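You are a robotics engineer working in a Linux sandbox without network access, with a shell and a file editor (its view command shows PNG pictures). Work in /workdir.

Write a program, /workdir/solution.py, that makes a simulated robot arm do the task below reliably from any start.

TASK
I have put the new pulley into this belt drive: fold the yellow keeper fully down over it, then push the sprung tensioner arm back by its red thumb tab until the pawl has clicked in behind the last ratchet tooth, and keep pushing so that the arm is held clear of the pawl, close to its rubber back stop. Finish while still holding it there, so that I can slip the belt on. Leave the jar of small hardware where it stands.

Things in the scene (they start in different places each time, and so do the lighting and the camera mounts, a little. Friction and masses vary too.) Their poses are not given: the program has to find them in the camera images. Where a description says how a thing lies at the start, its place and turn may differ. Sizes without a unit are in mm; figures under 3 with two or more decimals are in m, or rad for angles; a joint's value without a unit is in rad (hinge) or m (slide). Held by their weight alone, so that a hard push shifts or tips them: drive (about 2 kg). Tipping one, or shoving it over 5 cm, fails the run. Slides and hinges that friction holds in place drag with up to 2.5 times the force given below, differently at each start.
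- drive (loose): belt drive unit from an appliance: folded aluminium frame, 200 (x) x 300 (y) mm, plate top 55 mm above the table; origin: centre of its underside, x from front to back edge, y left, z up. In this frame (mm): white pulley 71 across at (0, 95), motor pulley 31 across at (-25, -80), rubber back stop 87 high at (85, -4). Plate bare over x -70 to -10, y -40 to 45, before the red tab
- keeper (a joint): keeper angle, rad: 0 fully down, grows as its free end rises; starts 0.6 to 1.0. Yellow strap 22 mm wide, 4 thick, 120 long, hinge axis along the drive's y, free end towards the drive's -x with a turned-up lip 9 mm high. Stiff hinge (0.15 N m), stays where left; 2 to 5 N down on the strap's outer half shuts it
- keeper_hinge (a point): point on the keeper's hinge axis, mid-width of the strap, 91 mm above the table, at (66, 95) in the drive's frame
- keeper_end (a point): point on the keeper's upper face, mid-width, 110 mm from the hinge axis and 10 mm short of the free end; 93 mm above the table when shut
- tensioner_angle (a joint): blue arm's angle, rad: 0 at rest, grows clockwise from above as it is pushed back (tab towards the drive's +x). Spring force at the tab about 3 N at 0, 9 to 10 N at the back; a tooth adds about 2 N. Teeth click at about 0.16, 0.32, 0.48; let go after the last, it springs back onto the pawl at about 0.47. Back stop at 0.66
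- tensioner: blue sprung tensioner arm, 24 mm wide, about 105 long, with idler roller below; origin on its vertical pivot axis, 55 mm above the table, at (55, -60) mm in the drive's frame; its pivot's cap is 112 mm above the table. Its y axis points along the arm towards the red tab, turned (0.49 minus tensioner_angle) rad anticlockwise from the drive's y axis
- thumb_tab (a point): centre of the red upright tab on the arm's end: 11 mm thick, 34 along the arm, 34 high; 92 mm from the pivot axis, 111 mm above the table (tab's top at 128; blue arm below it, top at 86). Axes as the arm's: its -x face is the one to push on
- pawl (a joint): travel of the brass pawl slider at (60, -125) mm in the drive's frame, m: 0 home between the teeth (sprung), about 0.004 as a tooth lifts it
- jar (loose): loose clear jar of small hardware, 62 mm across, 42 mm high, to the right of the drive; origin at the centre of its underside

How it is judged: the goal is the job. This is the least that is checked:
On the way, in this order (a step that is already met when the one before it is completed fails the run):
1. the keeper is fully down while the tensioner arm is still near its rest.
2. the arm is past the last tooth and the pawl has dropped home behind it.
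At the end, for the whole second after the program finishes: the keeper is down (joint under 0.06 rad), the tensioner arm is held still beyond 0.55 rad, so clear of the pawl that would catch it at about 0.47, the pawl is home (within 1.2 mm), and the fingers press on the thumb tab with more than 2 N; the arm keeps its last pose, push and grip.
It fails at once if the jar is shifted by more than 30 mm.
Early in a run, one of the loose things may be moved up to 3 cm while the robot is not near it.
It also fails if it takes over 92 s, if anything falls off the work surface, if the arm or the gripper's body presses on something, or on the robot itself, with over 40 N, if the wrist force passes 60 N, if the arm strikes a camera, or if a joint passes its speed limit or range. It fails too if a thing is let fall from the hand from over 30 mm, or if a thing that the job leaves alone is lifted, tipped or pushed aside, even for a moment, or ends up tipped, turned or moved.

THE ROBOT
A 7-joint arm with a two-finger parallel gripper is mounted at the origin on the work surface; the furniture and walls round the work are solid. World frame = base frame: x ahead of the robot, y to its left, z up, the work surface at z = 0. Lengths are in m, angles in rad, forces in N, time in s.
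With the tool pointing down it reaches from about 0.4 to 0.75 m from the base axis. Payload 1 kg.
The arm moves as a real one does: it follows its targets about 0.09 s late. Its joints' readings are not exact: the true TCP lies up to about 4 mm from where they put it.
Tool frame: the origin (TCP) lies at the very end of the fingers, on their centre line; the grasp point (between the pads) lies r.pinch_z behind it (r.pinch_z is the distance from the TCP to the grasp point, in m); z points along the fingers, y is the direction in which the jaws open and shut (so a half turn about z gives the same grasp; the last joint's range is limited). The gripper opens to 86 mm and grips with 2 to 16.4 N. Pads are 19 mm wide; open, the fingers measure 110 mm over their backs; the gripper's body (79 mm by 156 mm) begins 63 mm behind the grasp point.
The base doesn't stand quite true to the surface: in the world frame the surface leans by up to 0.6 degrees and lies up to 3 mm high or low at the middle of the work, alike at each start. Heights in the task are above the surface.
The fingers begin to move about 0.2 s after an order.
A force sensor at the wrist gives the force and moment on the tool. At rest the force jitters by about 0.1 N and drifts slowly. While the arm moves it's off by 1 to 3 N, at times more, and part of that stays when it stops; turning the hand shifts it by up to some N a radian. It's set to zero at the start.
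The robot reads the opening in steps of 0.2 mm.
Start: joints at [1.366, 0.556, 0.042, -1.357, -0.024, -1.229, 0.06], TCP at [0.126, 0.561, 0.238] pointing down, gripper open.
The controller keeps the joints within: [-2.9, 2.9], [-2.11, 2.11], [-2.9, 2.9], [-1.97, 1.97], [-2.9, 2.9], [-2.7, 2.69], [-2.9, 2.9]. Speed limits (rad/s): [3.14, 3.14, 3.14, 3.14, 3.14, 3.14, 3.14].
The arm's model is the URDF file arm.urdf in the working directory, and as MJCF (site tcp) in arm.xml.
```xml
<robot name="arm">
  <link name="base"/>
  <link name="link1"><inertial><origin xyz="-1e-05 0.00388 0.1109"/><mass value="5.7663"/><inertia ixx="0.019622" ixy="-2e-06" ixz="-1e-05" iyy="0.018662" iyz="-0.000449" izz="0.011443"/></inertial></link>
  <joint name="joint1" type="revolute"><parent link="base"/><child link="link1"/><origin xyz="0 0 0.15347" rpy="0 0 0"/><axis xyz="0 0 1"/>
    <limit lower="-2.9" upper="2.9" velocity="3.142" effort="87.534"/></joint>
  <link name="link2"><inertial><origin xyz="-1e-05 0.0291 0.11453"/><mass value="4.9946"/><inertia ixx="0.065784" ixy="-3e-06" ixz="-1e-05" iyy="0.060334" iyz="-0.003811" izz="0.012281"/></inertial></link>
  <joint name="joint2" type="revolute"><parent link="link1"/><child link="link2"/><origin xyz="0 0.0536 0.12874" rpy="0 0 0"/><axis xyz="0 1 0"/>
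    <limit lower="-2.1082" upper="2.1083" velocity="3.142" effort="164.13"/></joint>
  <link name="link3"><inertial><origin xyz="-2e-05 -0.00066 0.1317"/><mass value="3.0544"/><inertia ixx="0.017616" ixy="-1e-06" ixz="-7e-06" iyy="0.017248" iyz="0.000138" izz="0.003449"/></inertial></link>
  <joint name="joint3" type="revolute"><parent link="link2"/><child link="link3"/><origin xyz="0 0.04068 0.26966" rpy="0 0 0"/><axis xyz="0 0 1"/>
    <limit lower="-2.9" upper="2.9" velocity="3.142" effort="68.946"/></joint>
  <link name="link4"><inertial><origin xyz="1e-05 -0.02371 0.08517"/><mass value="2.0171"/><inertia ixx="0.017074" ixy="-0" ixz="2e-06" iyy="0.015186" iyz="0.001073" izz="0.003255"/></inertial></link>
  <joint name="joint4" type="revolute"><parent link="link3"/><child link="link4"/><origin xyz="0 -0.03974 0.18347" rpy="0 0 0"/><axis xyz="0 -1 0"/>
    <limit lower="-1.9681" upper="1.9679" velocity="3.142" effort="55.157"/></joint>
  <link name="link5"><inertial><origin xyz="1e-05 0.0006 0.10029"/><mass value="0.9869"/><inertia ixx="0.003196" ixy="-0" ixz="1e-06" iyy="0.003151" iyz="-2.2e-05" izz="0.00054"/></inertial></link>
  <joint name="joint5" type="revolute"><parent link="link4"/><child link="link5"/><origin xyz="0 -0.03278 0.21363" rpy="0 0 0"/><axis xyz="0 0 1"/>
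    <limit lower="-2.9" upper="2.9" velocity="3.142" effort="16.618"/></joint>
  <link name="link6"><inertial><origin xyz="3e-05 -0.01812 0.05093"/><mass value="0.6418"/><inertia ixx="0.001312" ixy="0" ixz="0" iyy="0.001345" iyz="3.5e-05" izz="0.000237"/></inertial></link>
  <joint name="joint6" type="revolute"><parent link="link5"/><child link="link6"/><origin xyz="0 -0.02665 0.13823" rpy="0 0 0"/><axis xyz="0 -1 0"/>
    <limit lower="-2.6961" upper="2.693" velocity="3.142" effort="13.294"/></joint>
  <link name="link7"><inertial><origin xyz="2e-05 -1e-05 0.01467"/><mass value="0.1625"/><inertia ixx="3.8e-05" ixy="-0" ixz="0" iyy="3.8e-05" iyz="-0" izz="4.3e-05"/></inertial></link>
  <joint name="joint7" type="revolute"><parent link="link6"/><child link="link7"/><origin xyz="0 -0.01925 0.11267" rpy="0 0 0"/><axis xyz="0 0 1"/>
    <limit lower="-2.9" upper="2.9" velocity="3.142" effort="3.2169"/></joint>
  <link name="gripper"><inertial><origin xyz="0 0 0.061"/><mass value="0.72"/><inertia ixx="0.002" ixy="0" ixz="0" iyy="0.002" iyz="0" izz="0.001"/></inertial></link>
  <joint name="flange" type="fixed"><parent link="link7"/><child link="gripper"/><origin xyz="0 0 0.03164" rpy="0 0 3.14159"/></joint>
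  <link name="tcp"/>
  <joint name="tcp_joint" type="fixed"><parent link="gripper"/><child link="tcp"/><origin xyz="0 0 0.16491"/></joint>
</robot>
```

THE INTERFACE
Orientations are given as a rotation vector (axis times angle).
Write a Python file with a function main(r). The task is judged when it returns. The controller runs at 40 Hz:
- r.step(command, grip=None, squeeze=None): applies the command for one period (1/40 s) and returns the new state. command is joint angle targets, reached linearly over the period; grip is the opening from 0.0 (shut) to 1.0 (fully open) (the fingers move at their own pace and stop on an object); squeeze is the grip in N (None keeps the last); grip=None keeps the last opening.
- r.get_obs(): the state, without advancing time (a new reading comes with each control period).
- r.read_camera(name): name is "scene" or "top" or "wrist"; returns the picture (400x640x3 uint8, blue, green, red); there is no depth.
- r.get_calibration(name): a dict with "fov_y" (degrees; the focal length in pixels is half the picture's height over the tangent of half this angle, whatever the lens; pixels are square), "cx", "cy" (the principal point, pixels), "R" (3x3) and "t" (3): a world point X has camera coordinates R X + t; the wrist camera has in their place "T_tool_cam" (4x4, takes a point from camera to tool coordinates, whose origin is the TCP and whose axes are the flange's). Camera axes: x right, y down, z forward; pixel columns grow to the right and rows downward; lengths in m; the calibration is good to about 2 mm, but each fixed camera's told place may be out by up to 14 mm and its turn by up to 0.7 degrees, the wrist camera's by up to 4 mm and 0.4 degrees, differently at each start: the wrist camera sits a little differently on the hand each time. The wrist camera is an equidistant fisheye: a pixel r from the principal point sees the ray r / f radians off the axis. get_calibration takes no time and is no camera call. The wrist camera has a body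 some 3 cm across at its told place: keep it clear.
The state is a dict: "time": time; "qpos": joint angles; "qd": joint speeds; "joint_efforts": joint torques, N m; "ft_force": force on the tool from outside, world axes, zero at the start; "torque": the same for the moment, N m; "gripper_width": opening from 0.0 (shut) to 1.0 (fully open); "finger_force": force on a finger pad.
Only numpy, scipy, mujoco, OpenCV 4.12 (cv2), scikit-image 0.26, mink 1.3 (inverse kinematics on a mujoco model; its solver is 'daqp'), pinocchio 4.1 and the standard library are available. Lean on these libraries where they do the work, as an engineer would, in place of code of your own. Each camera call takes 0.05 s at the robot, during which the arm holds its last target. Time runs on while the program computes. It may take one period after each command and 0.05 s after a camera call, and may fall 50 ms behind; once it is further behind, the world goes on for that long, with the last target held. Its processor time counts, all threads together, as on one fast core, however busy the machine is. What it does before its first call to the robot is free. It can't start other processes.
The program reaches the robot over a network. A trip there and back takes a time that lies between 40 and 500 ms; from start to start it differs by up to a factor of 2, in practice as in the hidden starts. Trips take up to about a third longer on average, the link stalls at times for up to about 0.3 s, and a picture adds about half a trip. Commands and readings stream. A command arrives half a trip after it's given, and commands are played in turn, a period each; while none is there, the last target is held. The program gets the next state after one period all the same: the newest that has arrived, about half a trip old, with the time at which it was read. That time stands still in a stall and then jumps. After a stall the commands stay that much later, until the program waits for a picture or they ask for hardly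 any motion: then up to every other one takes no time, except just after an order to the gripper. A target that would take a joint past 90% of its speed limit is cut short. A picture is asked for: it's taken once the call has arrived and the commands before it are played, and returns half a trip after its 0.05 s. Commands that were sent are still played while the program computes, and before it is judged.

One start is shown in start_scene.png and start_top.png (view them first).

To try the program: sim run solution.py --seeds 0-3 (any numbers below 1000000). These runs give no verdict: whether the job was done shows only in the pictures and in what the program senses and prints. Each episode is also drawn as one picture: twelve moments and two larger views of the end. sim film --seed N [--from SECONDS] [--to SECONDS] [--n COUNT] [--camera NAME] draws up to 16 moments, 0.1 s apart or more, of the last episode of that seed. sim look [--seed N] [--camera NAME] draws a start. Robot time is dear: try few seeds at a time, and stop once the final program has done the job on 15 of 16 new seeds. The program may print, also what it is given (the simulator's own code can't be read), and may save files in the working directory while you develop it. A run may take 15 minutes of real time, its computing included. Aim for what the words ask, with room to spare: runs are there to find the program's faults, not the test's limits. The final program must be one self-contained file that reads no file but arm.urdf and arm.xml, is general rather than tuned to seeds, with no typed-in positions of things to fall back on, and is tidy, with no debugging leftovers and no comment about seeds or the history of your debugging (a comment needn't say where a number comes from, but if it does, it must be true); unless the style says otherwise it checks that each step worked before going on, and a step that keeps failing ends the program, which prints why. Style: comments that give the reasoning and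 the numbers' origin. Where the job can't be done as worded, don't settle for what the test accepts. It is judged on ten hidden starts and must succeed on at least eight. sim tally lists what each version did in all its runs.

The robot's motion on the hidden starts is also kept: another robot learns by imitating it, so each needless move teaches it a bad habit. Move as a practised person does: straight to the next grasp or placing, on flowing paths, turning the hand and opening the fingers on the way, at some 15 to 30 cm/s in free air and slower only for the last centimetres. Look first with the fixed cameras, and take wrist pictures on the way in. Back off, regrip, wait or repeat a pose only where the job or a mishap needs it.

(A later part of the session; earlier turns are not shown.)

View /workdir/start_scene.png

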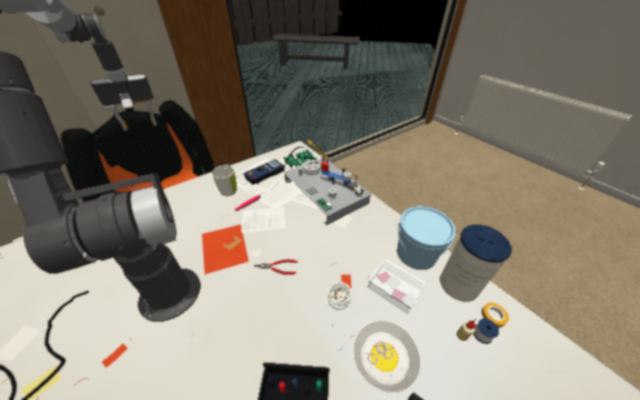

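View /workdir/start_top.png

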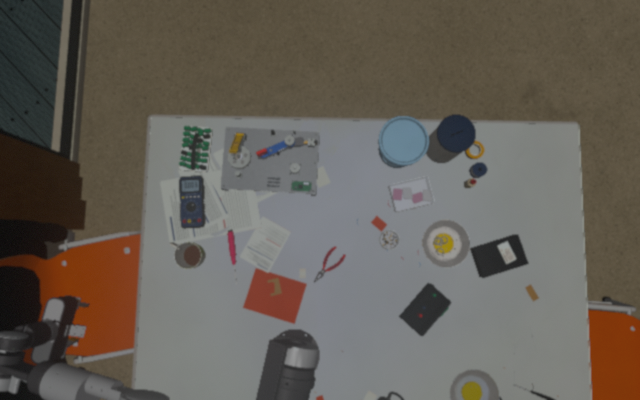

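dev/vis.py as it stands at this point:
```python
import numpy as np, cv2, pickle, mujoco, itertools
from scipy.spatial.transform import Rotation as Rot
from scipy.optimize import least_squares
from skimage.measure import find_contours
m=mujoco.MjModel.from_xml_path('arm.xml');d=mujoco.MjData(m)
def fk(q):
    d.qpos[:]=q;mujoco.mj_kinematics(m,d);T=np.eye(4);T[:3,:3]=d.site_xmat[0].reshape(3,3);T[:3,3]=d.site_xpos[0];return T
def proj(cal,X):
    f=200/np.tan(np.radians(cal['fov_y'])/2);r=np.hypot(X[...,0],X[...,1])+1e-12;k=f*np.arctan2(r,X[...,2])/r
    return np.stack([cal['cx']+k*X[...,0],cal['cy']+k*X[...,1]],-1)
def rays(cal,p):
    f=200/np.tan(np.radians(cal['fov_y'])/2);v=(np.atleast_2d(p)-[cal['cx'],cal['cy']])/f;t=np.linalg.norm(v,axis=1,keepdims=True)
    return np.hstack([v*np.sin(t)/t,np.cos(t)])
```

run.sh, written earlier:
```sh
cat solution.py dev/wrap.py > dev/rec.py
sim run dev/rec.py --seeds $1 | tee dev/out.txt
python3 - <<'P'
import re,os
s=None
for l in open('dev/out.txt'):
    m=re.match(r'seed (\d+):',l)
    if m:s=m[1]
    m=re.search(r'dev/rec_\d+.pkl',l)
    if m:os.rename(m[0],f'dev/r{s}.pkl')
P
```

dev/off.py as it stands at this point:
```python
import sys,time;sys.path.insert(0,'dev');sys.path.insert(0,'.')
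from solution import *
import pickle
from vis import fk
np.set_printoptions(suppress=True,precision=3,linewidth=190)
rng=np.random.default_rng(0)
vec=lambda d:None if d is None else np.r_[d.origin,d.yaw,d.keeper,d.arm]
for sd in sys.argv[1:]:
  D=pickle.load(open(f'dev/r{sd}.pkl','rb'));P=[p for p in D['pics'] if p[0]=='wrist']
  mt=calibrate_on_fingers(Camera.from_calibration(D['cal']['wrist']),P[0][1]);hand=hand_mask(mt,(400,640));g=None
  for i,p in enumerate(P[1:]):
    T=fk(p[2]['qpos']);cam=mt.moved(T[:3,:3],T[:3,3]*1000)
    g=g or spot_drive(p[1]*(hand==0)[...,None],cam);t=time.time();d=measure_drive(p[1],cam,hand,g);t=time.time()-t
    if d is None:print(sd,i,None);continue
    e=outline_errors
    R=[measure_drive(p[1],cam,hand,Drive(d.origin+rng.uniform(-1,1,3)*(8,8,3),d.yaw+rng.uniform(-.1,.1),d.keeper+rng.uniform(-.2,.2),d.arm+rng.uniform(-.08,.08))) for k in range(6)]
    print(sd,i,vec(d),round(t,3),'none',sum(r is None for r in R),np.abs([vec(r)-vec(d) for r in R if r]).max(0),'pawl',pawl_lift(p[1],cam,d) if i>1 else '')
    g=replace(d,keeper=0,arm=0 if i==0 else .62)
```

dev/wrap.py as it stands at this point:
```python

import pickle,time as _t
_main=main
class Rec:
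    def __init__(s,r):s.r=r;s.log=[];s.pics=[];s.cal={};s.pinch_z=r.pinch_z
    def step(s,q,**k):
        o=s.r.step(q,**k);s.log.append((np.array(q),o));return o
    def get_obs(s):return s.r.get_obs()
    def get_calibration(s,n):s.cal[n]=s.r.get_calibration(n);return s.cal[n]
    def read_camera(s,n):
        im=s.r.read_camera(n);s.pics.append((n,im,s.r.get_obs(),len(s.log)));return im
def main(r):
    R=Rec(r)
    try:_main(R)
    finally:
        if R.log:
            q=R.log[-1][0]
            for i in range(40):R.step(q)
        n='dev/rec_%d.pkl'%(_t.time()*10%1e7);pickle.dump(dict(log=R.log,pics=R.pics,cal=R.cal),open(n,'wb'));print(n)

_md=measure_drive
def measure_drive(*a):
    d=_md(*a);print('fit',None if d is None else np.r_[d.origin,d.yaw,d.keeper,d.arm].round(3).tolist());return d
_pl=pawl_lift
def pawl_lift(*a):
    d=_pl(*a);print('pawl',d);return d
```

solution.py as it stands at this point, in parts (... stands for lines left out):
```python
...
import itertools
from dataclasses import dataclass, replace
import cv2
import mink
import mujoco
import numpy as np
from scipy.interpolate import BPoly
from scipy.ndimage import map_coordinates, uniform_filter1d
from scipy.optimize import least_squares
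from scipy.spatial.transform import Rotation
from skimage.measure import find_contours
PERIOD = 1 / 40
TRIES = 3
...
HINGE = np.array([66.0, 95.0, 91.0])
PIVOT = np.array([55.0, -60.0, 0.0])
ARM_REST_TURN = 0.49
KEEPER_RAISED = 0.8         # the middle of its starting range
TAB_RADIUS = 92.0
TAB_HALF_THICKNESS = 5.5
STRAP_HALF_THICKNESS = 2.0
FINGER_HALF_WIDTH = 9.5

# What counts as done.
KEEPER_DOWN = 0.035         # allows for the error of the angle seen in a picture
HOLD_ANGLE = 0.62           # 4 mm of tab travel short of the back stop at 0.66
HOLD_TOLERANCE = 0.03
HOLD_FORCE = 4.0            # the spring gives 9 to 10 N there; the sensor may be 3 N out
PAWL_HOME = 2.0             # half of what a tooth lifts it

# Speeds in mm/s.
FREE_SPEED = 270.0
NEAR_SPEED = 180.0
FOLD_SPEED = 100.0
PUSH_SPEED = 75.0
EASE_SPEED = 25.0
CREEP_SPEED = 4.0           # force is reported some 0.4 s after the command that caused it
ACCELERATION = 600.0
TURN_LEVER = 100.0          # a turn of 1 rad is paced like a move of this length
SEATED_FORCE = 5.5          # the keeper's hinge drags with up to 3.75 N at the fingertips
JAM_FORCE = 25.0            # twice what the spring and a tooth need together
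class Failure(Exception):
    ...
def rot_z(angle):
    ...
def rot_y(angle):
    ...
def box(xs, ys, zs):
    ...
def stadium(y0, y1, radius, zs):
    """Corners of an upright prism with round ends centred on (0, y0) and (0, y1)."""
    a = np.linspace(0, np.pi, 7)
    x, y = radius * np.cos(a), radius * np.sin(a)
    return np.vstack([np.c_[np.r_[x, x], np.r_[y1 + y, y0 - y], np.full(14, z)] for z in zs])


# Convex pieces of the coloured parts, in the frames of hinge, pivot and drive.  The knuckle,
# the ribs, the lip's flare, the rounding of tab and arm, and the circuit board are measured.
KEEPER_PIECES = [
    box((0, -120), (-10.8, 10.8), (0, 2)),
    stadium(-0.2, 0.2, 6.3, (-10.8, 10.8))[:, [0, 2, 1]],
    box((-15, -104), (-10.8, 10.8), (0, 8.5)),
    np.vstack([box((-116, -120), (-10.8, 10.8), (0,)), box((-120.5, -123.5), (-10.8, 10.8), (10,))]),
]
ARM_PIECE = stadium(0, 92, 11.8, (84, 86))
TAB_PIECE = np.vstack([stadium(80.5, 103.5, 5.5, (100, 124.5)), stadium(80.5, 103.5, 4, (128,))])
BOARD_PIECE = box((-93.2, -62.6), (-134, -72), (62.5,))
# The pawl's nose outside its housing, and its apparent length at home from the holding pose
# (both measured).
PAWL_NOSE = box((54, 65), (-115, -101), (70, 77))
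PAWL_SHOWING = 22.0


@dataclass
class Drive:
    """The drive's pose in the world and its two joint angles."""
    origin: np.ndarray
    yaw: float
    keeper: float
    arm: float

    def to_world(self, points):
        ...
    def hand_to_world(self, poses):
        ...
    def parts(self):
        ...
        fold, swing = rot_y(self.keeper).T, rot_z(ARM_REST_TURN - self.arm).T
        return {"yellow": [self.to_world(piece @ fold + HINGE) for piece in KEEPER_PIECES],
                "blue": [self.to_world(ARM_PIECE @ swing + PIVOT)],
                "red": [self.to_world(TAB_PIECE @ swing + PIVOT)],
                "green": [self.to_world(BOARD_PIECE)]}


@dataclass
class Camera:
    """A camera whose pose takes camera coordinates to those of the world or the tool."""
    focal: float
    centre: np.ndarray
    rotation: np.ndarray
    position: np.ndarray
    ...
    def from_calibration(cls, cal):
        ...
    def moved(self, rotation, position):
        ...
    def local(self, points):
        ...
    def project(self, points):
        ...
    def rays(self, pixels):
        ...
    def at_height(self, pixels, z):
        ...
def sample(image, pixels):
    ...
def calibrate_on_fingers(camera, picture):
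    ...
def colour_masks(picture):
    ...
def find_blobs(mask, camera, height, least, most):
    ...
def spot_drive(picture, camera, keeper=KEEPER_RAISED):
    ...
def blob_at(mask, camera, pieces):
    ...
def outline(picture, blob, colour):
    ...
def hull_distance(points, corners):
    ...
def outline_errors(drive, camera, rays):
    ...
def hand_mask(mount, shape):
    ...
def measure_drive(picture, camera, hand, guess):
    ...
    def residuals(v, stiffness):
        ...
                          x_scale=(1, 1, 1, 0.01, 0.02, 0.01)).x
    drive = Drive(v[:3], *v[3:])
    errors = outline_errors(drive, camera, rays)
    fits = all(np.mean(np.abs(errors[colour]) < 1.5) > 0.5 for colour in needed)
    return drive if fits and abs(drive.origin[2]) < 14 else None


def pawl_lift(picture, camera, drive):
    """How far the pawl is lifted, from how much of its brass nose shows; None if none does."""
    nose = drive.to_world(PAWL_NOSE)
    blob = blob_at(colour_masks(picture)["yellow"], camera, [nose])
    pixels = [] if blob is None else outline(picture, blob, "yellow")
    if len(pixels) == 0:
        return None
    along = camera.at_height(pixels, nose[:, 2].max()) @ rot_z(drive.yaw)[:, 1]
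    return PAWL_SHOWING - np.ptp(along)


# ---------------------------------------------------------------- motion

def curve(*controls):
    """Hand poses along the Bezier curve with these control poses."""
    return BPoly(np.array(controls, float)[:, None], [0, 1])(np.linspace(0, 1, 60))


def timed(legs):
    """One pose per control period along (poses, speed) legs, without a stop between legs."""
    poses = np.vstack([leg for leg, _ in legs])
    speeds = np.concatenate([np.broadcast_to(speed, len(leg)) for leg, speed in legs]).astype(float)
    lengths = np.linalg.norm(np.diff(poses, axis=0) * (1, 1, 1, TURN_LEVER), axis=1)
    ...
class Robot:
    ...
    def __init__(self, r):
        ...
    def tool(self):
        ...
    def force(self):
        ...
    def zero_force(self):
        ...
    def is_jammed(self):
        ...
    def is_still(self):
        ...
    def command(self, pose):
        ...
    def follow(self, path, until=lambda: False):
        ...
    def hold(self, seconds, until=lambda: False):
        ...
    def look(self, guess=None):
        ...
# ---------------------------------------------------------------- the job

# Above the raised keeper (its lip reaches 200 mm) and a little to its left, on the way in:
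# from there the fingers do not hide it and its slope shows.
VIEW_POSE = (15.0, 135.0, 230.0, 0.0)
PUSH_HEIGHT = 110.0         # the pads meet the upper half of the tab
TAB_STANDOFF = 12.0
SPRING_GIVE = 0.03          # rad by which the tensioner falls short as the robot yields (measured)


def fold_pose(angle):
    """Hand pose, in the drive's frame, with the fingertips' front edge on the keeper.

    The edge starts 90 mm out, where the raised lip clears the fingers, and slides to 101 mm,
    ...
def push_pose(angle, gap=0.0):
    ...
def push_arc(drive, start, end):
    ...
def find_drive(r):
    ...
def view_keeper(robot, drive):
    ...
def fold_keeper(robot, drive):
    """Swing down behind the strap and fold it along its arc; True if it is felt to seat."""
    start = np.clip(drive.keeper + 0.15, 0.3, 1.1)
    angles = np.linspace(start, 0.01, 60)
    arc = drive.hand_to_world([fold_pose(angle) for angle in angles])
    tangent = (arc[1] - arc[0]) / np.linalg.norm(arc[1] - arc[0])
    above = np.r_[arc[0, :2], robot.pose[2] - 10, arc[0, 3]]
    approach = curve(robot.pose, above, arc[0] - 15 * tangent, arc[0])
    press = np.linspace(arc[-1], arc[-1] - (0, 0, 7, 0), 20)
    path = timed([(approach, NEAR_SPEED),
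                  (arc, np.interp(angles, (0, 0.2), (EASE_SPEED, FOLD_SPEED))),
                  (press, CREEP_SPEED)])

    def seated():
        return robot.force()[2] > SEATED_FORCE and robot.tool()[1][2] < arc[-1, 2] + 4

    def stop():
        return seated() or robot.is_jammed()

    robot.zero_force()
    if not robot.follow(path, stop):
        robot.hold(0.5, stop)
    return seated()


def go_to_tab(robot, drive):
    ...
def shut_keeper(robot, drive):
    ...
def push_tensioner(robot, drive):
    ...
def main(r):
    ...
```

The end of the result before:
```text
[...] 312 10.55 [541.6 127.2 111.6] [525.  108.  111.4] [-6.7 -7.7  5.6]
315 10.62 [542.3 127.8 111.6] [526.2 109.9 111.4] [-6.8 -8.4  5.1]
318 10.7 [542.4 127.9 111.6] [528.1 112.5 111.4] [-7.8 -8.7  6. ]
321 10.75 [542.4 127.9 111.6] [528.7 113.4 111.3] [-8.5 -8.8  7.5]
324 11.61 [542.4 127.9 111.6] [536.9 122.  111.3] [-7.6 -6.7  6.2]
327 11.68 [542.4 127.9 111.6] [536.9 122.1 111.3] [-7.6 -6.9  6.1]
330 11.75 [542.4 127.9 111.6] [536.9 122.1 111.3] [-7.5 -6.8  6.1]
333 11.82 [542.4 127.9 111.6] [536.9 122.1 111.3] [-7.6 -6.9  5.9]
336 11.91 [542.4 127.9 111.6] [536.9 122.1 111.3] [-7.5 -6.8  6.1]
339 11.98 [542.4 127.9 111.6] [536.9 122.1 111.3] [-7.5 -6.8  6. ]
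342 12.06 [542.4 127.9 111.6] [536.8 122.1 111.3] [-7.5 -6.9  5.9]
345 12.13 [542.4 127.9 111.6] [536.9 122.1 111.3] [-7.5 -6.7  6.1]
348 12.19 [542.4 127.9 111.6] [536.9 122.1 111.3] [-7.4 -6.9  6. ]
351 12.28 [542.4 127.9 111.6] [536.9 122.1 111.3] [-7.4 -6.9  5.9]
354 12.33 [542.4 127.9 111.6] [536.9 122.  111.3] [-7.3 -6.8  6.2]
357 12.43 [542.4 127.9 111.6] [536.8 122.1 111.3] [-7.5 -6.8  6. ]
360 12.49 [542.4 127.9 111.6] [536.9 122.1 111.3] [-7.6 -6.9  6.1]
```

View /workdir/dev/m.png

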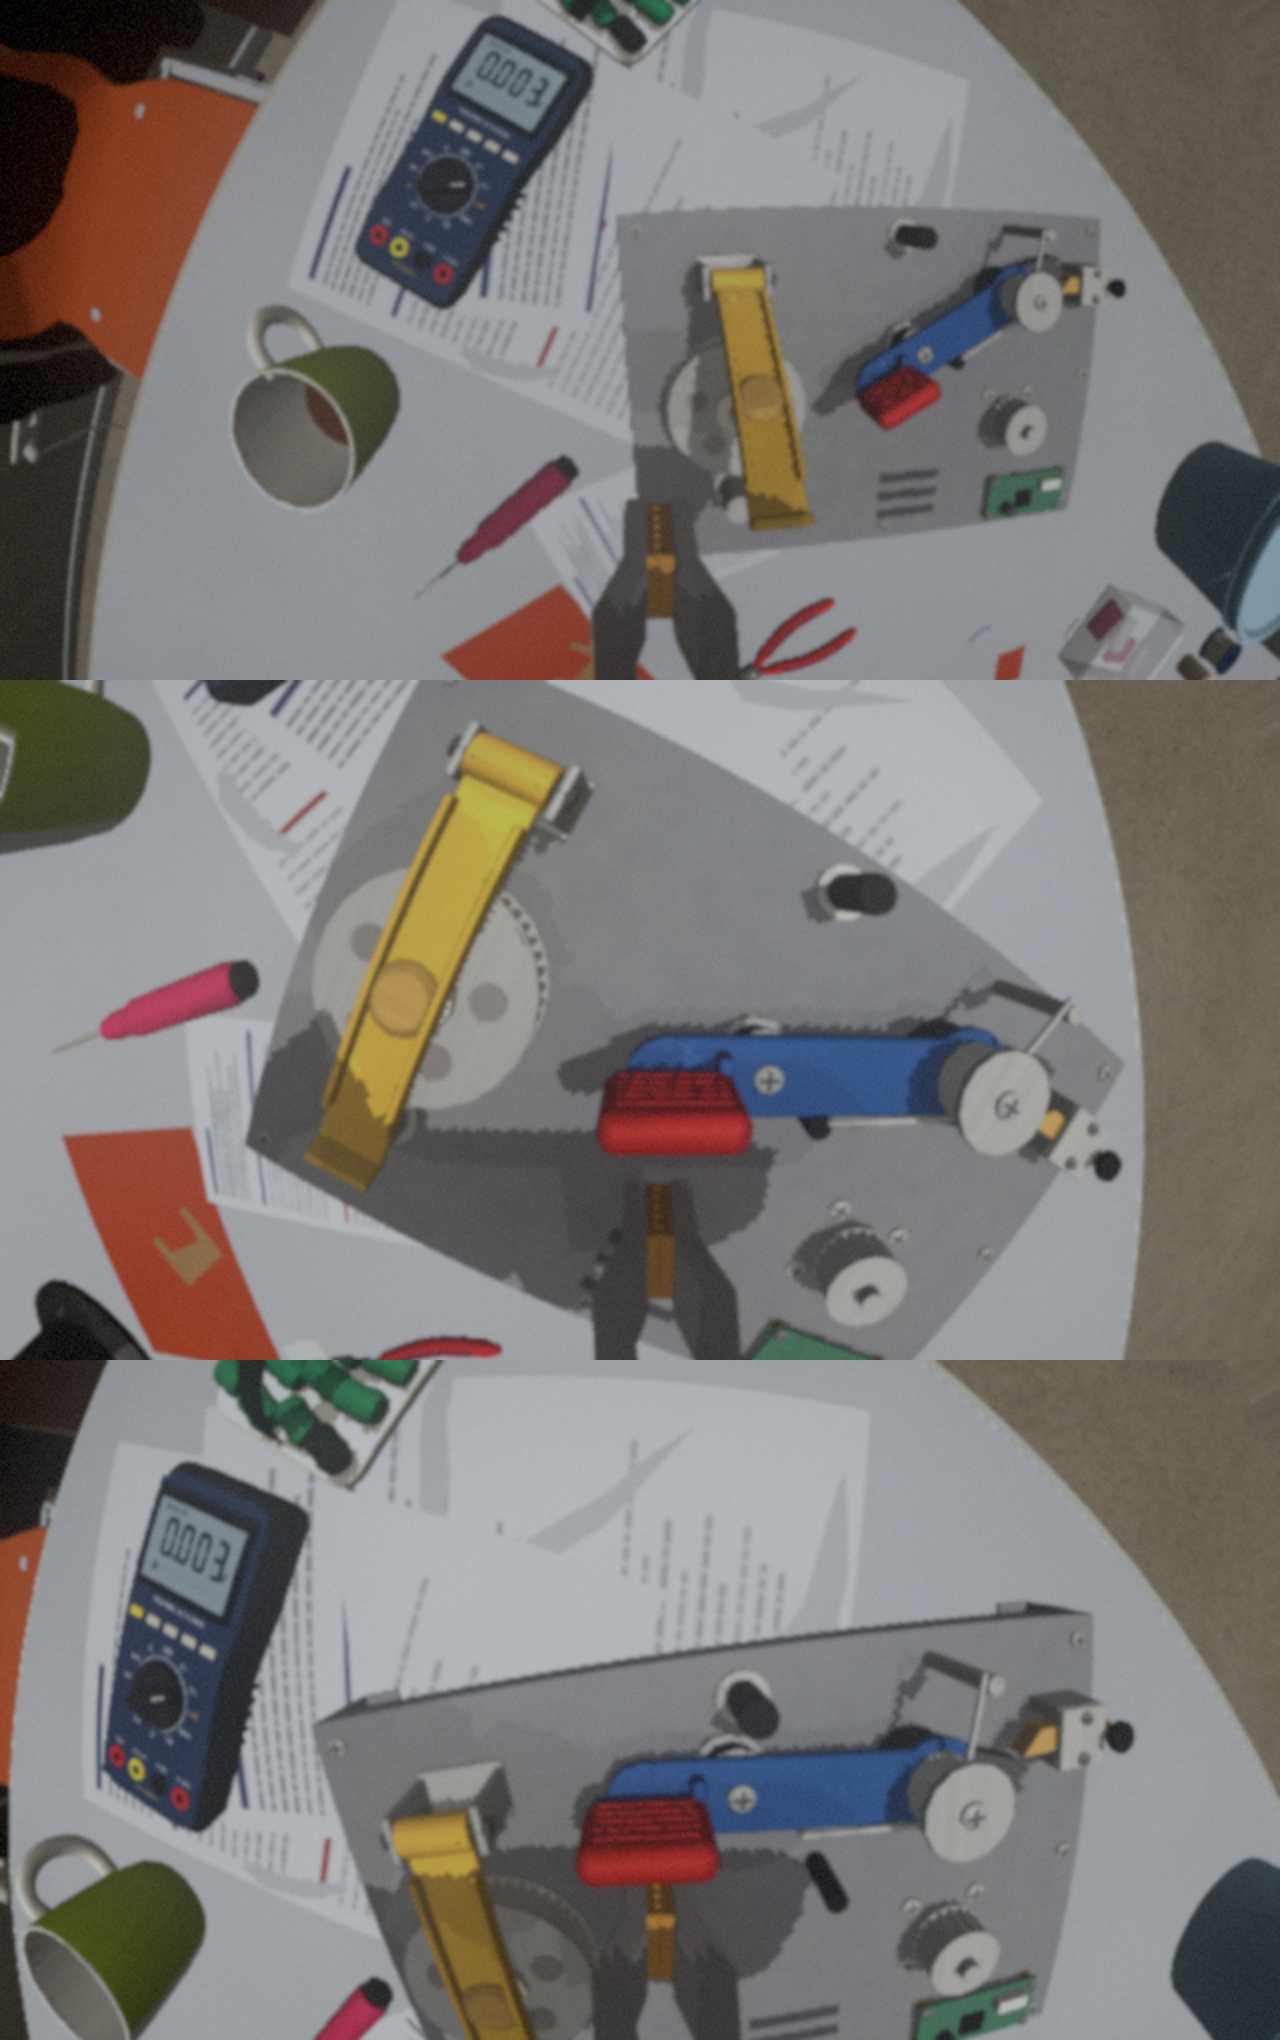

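```bash
cd /workdir; cat > dev/tab.py <<'E'
import sys,time;sys.path.insert(0,'dev');sys.path.insert(0,'.')
from solution import *
import pickle
from vis import fk
np.set_printoptions(suppress=True,precision=3,linewidth=190)
def views(sd):
  D=pickle.load(open(f'dev/r{sd}.pkl','rb'));P=[p for p in D['pics'] if p[0]=='wrist']
  mt=calibrate_on_fingers(Camera.from_calibration(D['cal']['wrist']),P[0][1]);hand=hand_mask(mt,(400,640));g=None;out=[]
  for i,p in enumerate(P[1:4]):
    T=fk(p[2]['qpos']);cam=mt.moved(T[:3,:3],T[:3,3]*1000)
    d=measure_drive(p[1],cam,hand,g or spot_drive(p[1]*(hand==0)[...,None],cam));out.append((p,cam,hand,d));g=replace(d,keeper=0,arm=0 if i==0 else .62)
  return D,out
if __name__=='__main__':
 for sd in sys.argv[1:]:
  D,V=views(sd);L=D['log'][V[0][0][3]:V[1][0][3]];F=np.array([s['ft_force'][2] for q,s in L]);F-=F[0];z=np.array([fk(s['qpos'])[2,3]*1000 for q,s in L]);zc=np.array([fk(q)[2,3]*1000 for q,s in L])
  i=np.argmax(F>5.5);print(sd,'zfit',[round(v[3].origin[2],1) for v in V],'contact',z[i].round(1),'rel',(z[i]-93-V[0][3].origin[2]).round(1),'cmdmin',zc.min().round(1),'Fmax',F.max().round(1),'k',round(V[1][3].keeper,3),end=' ')
  for p,cam,hand,d in V[1:]:
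    c=cam.project(d.to_world(np.array([59.5,-140.4,85.])));x,y=c.round().astype(int);w=cv2.GaussianBlur(p[1][y-16:y+17,x-16:x+17].max(2).astype(np.float32),(0,0),1)
    m=cv2.blur(w,(7,7));m[:6]=m[-6:]=m[:,:6]=m[:,-6:]=255;s=np.unravel_index(m.argmin(),m.shape);lo=m.min();n,l,st,ce=cv2.connectedComponentsWithStats((w<lo+.3*(np.median(w)-lo)).astype(np.uint8))
    k=ce[l[s]]+(x-16,y-16);print(((cam.at_height(k,85+d.origin[2])-d.origin)@rot_z(d.yaw))[:2].round(1),st[l[s],4],int(lo),int(np.median(w)),end=' ')
  print()
E
python3 dev/tab.py 2 9 13 4
cat > dev/shape.py <<'E'
from tab import *
import solution as S
data=[]
for sd in sys.argv[1:]:
  for i,(p,cam,hand,d) in enumerate(views(sd)[1]):
    M=colour_masks(p[1]);M['yellow']&=hand==0;B={c:blob_at(M[c],cam,v) for c,v in d.parts().items()};hid={"yellow": hand, "green": hand, "blue": hand | B["red"], "red": 0 * hand};R={}
    for c,b in B.items():
      if b is not None:
        px=outline(p[1],b,c)[::4];px=px[sample(cv2.dilate(hid[c],np.ones((7,7),np.uint8)),px)==0]
        if len(px)>8:R[c]=cam.rays(px)
    data.append((i,cam,R,d))
s0=dict(kw=10.8,kb=0,kn=6.3,r0=15,r1=104,rh=8.5,lu=123.5,lh=10,aw=11.8,a1=92,az=84,tr=5.5,ty0=80.5,ty1=103.5,tz0=100,tz1=124.5,tt=4,px0=-93.2,px1=-62.6,py0=-134,py1=-72,pz=62.5)
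def seT(v):
  s=dict(zip(s0,v));w=(-s['kw'],s['kw'])
  S.KEEPER_PIECES=[box((0,-120),w,(s['kb'],2)),stadium(-.2,.2,s['kn'],w)[:,[0,2,1]],box((-s['r0'],-s['r1']),w,(0,s['rh'])),np.vstack([box((-116,-120),w,(0,)),box((3-s['lu'],-s['lu']),w,(s['lh'],))])]
  S.ARM_PIECE=stadium(0,s['a1'],s['aw'],(s['az'],86));S.TAB_PIECE=np.vstack([stadium(s['ty0'],s['ty1'],s['tr'],(s['tz0'],s['tz1'])),stadium(s['ty0'],s['ty1'],s['tt'],(128,))]);S.BOARD_PIECE=box((s['px0'],s['px1']),(s['py0'],s['py1']),(s['pz'],))
n=len(s0);v0=np.array(list(s0.values()),float)
def f(z,split=False):
  seT(z[:n]);o=[(z[:n]-v0)*.7]
  for j,(i,cam,R,d) in enumerate(data):
    x=z[n+5*j:n+5*j+5];o.append(np.concatenate(list(outline_errors(Drive(x[:3],x[3],x[4] if i==0 else 0,x[4] if i==2 else 0),cam,R).values())+[[.001*x[4]]]))
  return o if split else np.concatenate(o)
z=np.r_[v0,np.concatenate([np.r_[d.origin,d.yaw,d.keeper if i==0 else d.arm] for i,c,R,d in data])]
z=least_squares(f,z,loss='cauchy',f_scale=.8,x_scale='jac',max_nfev=25).x
print(dict(zip(s0,z[:n].round(1).tolist())));print(z[n:].reshape(-1,5))
E
python3 dev/shape.py 2 9 13 4
```

```text
2 zfit [np.float64(-1.0), np.float64(0.5), np.float64(0.1)] contact 93.7 rel 1.7 cmdmin 90.0 Fmax 19.7 k -0.017 [  59.5 -141.3] 120 14 127 [  59.7 -140.1] 136 7 117 
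9 zfit [np.float64(-2.3), np.float64(1.6), np.float64(0.0)] contact 93.6 rel 2.9 cmdmin 89.7 Fmax 21.7 k -0.018 [  59.3 -140.5] 134 34 125 [  59.5 -139.5] 146 34 123 
13 zfit [np.float64(-1.5), np.float64(1.1), np.float64(0.1)] contact 93.5 rel 2.0 cmdmin 89.8 Fmax 11.9 k -0.018 [  59.4 -140.6] 134 36 142 [  59.2 -140. ] 145 36 140 
4 zfit [np.float64(-2.2), np.float64(1.1), np.float64(0.2)] contact 93.6 rel 2.9 cmdmin 90.1 Fmax 15.9 k -0.02 [  59.3 -139.9] 130 29 121 [  59.9 -139.5] 144 30 120 
{'kw': 10.4, 'kb': -2.1, 'kn': 6.2, 'r0': 12.5, 'r1': 103.5, 'rh': 7.6, 'lu': 123.1, 'lh': 7.5, 'aw': 11.8, 'a1': 91.8, 'az': 84.0, 'tr': 4.9, 'ty0': 80.3, 'ty1': 103.7, 'tz0': 98.0, 'tz1': 125.7, 'tt': 3.7, 'px0': -93.0, 'px1': -62.4, 'py0': -130.4, 'py1': -71.3, 'pz': 62.4}
[[494.447   4.643   1.243   0.021   0.852]
 [497.376   4.064   1.492   0.025  -0.   ]
 [495.347   4.897   1.334   0.025   0.595]
 [520.152  65.617  -0.845   0.712   0.892]
 [522.876  66.745   2.594   0.716   0.   ]
 [520.071  66.413   1.196   0.715   0.599]
 [603.632  61.745  -0.398  -0.081   0.621]
 [607.389  63.015   1.938  -0.072  -0.   ]
 [604.808  63.771   0.74   -0.077   0.612]
 [487.7    10.182  -0.476  -0.297   0.855]
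 [491.561   9.529   1.869  -0.293   0.   ]
 [488.454  10.132   1.409  -0.294   0.617]]
```

```bash
cd /workdir; python3 - <<'E'
s=open('solution.py').read()
def between(a,b,new):
    global s
    i=s.index(a);j=s.index(b,i) if b else len(s);s=s[:i]+new+s[j:]
def rep(a,b):
    global s
    assert a in s,a
    s=s.replace(a,b)
between("# Convex pieces of the","@dataclass\nclass Drive",'''# Convex pieces of the coloured parts, in the frames of hinge, pivot and drive.  They are
# measured, starting from the described sizes: rounded edges make the parts look a little slimmer.
STRAP_SIDES = (-10.4, 10.4)
KEEPER_PIECES = [
    box((0, -120), STRAP_SIDES, (-2, 2)),                                   # strap
    stadium(-0.2, 0.2, 6.2, STRAP_SIDES)[:, [0, 2, 1]],                     # knuckle
    box((-12.5, -103.5), STRAP_SIDES, (0, 7.6)),                            # ribs
    np.vstack([box((-116, -120), STRAP_SIDES, (0,)),                        # flared lip
               box((-120, -123), STRAP_SIDES, (7.5,))]),
]
ARM_PIECE = stadium(0, 92, 11.8, (84, 86))
TAB_PIECE = np.vstack([stadium(80.3, 103.7, 4.9, (98, 125.7)), stadium(80.3, 103.7, 3.7, (128,))])
BOARD_PIECE = box((-93, -62.5), (-132, -71.5), (62.5,))
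PAWL_KNOB = np.array([59.5, -140.0, 85.0])      # the black ball on the pawl, at home (measured)


''')
between("def pawl_lift","# ---------------------------------------------------------------- motion",'''def pawl_lift(picture, camera, drive):
    """How far the pawl's black knob stands out from home; None if it is not seen."""
    home = drive.to_world(PAWL_KNOB)
    pixel = camera.project(home)
    half = 16       # the knob's radius of 7 pixels, plus more than a tooth's lift
    patch = cv2.getRectSubPix(picture.max(axis=2), (2 * half + 1,) * 2, tuple(pixel), patchType=cv2.CV_32F)
    patch = cv2.GaussianBlur(patch, (0, 0), 1)
    darkest, _, spot, _ = cv2.minMaxLoc(cv2.blur(patch, (7, 7)))
    dark = patch < darkest + 0.3 * (np.median(patch) - darkest)
    _, labels, stats, centres = cv2.connectedComponentsWithStats(dark.astype(np.uint8))
    label = labels[spot[1], spot[0]]
    if not 60 < stats[label, cv2.CC_STAT_AREA] < 260:
        return None
    knob = camera.at_height(pixel + centres[label] - half, home[2])
    return (home - knob) @ rot_z(drive.yaw)[:, 1]


''')
rep("PAWL_HOME = 2.0             # half of what a tooth lifts it","PAWL_HOME = 1.5             # a tooth lifts it 4 mm; a picture shows it to about 0.5 mm")
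rep("KEEPER_DOWN = 0.035         # allows for the error of the angle seen in a picture","KEEPER_DOWN = 0.025         # a picture shows its angle to about 0.01 rad")
rep("SPRING_GIVE = 0.03 ","SPRING_GIVE = 0.04 ")
rep("np.linspace(start, 0.01, 60)","np.linspace(start, 0.012, 60)")
open('solution.py','w').write(s)
w=open('dev/wrap.py').read()
w=w.replace("            for i in range(40):R.step(q)\n","""            for i in range(40):o=R.step(q)
            im=R.read_camera('wrist');rb=_S['rb'];rb.state=R.get_obs();cam=rb.mount.moved(*rb.tool());print('after',o['ft_force'].round(1),end=' ');measure_drive(im,cam,hand_mask(rb.mount,(400,640)),_S['d'])
""").replace("d=_md(*a);","d=_md(*a);_S['d']=d or _S.get('d');")
w+='''
_S={}
_ri=Robot.__init__
def _i(s,r):_ri(s,r);_S['rb']=s
Robot.__init__=_i
'''
open('dev/wrap.py','w').write(w)
E
python3 dev/off.py 2 9 13 4;  bash dev/run.sh 20-25; python3 dev/tab.py 20 21 22 23 24 25
```

```text
2 0 [494.333   4.571   0.889   0.021   0.85   -0.   ] 0.07 none 0 [0.005 0.003 0.016 0.    0.    0.   ] pawl 
2 1 [497.394   4.052   1.398   0.025   0.002  -0.001] 0.072 none 0 [0.    0.    0.003 0.    0.    0.   ] pawl 
2 2 [495.263   4.888   1.136   0.024   0.006   0.595] 0.096 none 0 [0.003 0.001 0.006 0.    0.    0.   ] pawl -0.9884027268733828
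2 3 [495.351   4.845   1.239   0.025   0.005   0.595] 0.079 none 0 [0.003 0.001 0.006 0.    0.    0.   ] pawl -1.2193437129075337
9 0 [520.162  65.61   -0.887   0.712   0.89    0.   ] 0.066 none 0 [0.003 0.016 0.038 0.    0.    0.   ] pawl 
9 1 [522.935  66.813   2.321   0.717   0.004  -0.003] 0.067 none 0 [0.001 0.    0.006 0.    0.    0.   ] pawl 
9 2 [520.095  66.305   1.083   0.716   0.009   0.599] 0.088 none 0 [0.003 0.001 0.006 0.    0.    0.   ] pawl -1.7004147712731168
13 0 [603.541  61.779  -0.327  -0.081   0.621   0.003] 0.07 none 0 [0.009 0.01  0.022 0.    0.    0.   ] pawl 
13 1 [607.402  62.924   2.254  -0.072  -0.003   0.002] 0.073 none 0 [0.    0.001 0.006 0.    0.    0.   ] pawl 
13 2 [604.899  63.859   0.904  -0.077  -0.016   0.613] 0.063 none 0 [0.002 0.001 0.004 0.    6.283 0.   ] pawl -0.8756632223243085
4 0 [487.523  10.069  -0.961  -0.296   0.853   0.   ] 0.08 none 0 [0.013 0.008 0.042 0.    0.    0.   ] pawl 
4 1 [491.568   9.52    1.688  -0.293   0.003  -0.001] 0.131 none 0 [0.001 0.001 0.007 0.    0.    0.   ] pawl 
4 2 [488.362  10.121   1.198  -0.294   0.007   0.617] 0.069 none 0 [0.002 0.001 0.004 0.    0.    0.   ] pawl -1.791667925819673
seed 20: ran (13.79 s, 0.3 s of it while the program computed)
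  peaks (forces smoothed over 0.04 s; joint_speed as a share of its limit): {'wrist_N': 14.36, 'joint_speed': 0.38}
  printed:
    fit [509.004, 16.862, 0.528, 0.106, 0.774, 0.003]
    fit [511.514, 16.439, 2.043, 0.109, 0.006, 0.006]
    fit [510.236, 17.456, 1.7, 0.111, 0.014, 0.607]
    pawl -2.8789713706185975
    Keeper down, pawl home, tensioner held at 0.61 rad with 7 N.
    after [-4.4 -2.4  7.4] fit [510.155, 17.455, 1.571, 0.111, 0.015, 0.608]
    dev/rec_2239409.pkl
seed 21: ran (14.14 s, 0.35 s of it while the program computed)
  peaks (forces smoothed over 0.04 s; joint_speed as a share of its limit): {'wrist_N': 13.85, 'joint_speed': 0.36}
  printed:
    fit [548.41, 41.289, -2.227, -0.276, 0.838, 0.001]
    fit [553.556, 43.054, 1.437, -0.267, -0.003, -0.002]
    fit [550.433, 43.76, 0.76, -0.269, -0.007, 0.623]
    pawl -0.8324936133425526
    Keeper down, pawl home, tensioner held at 0.62 rad with 9 N.
    after [-10.1  -2.2   6.7] fit [550.467, 43.695, 0.77, -0.268, -0.005, 0.623]
    dev/rec_2239413.pkl
seed 22: ran (16.0 s, 0.26 s of it while the program computed)
  peaks (forces smoothed over 0.04 s; joint_speed as a share of its limit): {'wrist_N': 14.77, 'joint_speed': 0.37}
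  printed:
    fit [526.359, 18.489, 0.276, 0.111, 0.787, 0.002]
    fit [545.171, 6.881, 2.484, 0.123, 0.005, -0.0]
    fit [541.522, 8.072, 0.963, 0.123, 0.014, 0.623]
    pawl -1.1977199781612646
    Keeper down, pawl home, tensioner held at 0.62 rad with 9 N.
    after [-9.1  3.2  5.6] fit [541.642, 7.98, 1.069, 0.124, 0.01, 0.623]
    dev/rec_2239459.pkl
seed 23: ran (14.96 s, 0.05 s of it while the program computed)
  peaks (forces smoothed over 0.04 s; joint_speed as a share of its limit): {'wrist_N': 12.62, 'joint_speed': 0.48}
  printed:
    fit [438.273, 53.007, 2.65, -0.143, 0.874, -0.003]
    fit [439.096, 51.513, 0.502, -0.136, 0.003, 0.007]
    fit [439.134, 52.623, 1.703, -0.139, -0.01, 0.571]
    fit [439.098, 52.553, 1.64, -0.139, -0.01, 0.618]
    pawl -1.206729062693703
    Keeper down, pawl home, tensioner held at 0.62 rad with 10 N.
    after [-11.3  -1.1   4.7] fit [439.134, 52.573, 1.634, -0.138, -0.01, 0.618]
    dev/rec_2239444.pkl
seed 24: ran (13.59 s, 0.34 s of it while the program computed)
  peaks (forces smoothed over 0.04 s; joint_speed as a share of its limit): {'wrist_N': 18.48, 'joint_speed': 0.37}
  printed:
    fit [544.393, -40.079, -3.708, 0.145, 0.813, 0.006]
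    fit [547.412, -37.799, 1.285, 0.148, 0.006, -0.001]
    fit [545.409, -37.283, 0.351, 0.148, 0.02, 0.609]
    pawl -1.5657854903955917
    Keeper down, pawl home, tensioner held at 0.61 rad with 8 N.
    after [-7.2  0.1  7.3] fit [545.492, -37.383, 0.445, 0.15, 0.018, 0.609]
    dev/rec_2239601.pkl
seed 25: ran (14.6 s, 0.46 s of it while the program computed)
  peaks (forces smoothed over 0.04 s; joint_speed as a share of its limit): {'wrist_N': 13.86, 'joint_speed': 0.37}
  printed:
    fit [524.914, -45.603, 0.26, 0.012, 0.612, 0.003]
    fit [543.004, -59.536, 2.13, 0.013, 0.007, -0.0]
    fit [540.857, -58.585, 0.819, 0.014, 0.017, 0.613]
    pawl -1.5461788802030603
    Keeper down, pawl home, tensioner held at 0.61 rad with 9 N.
    after [-8.6  3.7  6.1] fit [540.839, -58.609, 0.729, 0.015, 0.018, 0.613]
    dev/rec_2239623.pkl
seed 20 drawn, picture: /workdir/pics/film_12_20.png
seed 21 drawn, picture: /workdir/pics/film_12_21.png
seed 22 drawn, picture: /workdir/pics/film_12_22.png
seed 23 drawn, picture: /workdir/pics/film_12_23.png
seed 24 drawn, picture: /workdir/pics/film_12_24.png
seed 25 drawn, picture: /workdir/pics/film_12_25.png
6 run
20 zfit [np.float64(0.5), np.float64(2.0), np.float64(1.7)] contact 93.7 rel 0.2 cmdmin 91.7 Fmax 12.1 k 0.006 [  59.1 -137.6] 121 18 137 [  59.7 -137.2] 139 20 132 
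21 zfit [np.float64(-2.2), np.float64(1.4), np.float64(0.8)] contact 93.5 rel 2.7 cmdmin 90.5 Fmax 11.1 k -0.003 [  58.9 -139.7] 129 19 133 [  59.5 -139. ] 136 18 129 
22 zfit [np.float64(0.3), np.float64(2.5), np.float64(1.0)] contact 93.6 rel 0.4 cmdmin 90.2 Fmax 14.9 k 0.005 [  59.  -139.6] 113 13 121 [  59.3 -138.8] 143 17 127 
23 zfit [np.float64(2.6), np.float64(0.5), np.float64(1.7)] contact 93.8 rel -1.8 cmdmin 92.1 Fmax 12.2 k 0.003 [  59.3 -140. ] 115 23 152 [  59.3 -138.9] 131 22 135 
24 zfit [np.float64(-3.7), np.float64(1.3), np.float64(0.4)] contact 93.6 rel 4.3 cmdmin 89.2 Fmax 18.5 k 0.006 [  58.7 -140.1] 123 16 52 [  59.4 -138.7] 145 15 122 
25 zfit [np.float64(0.3), np.float64(2.1), np.float64(0.8)] contact 93.7 rel 0.4 cmdmin 91.2 Fmax 12.4 k 0.007 [  58.4 -138.9] 109 12 38 [  58.8 -138.4] 134 13 119
```

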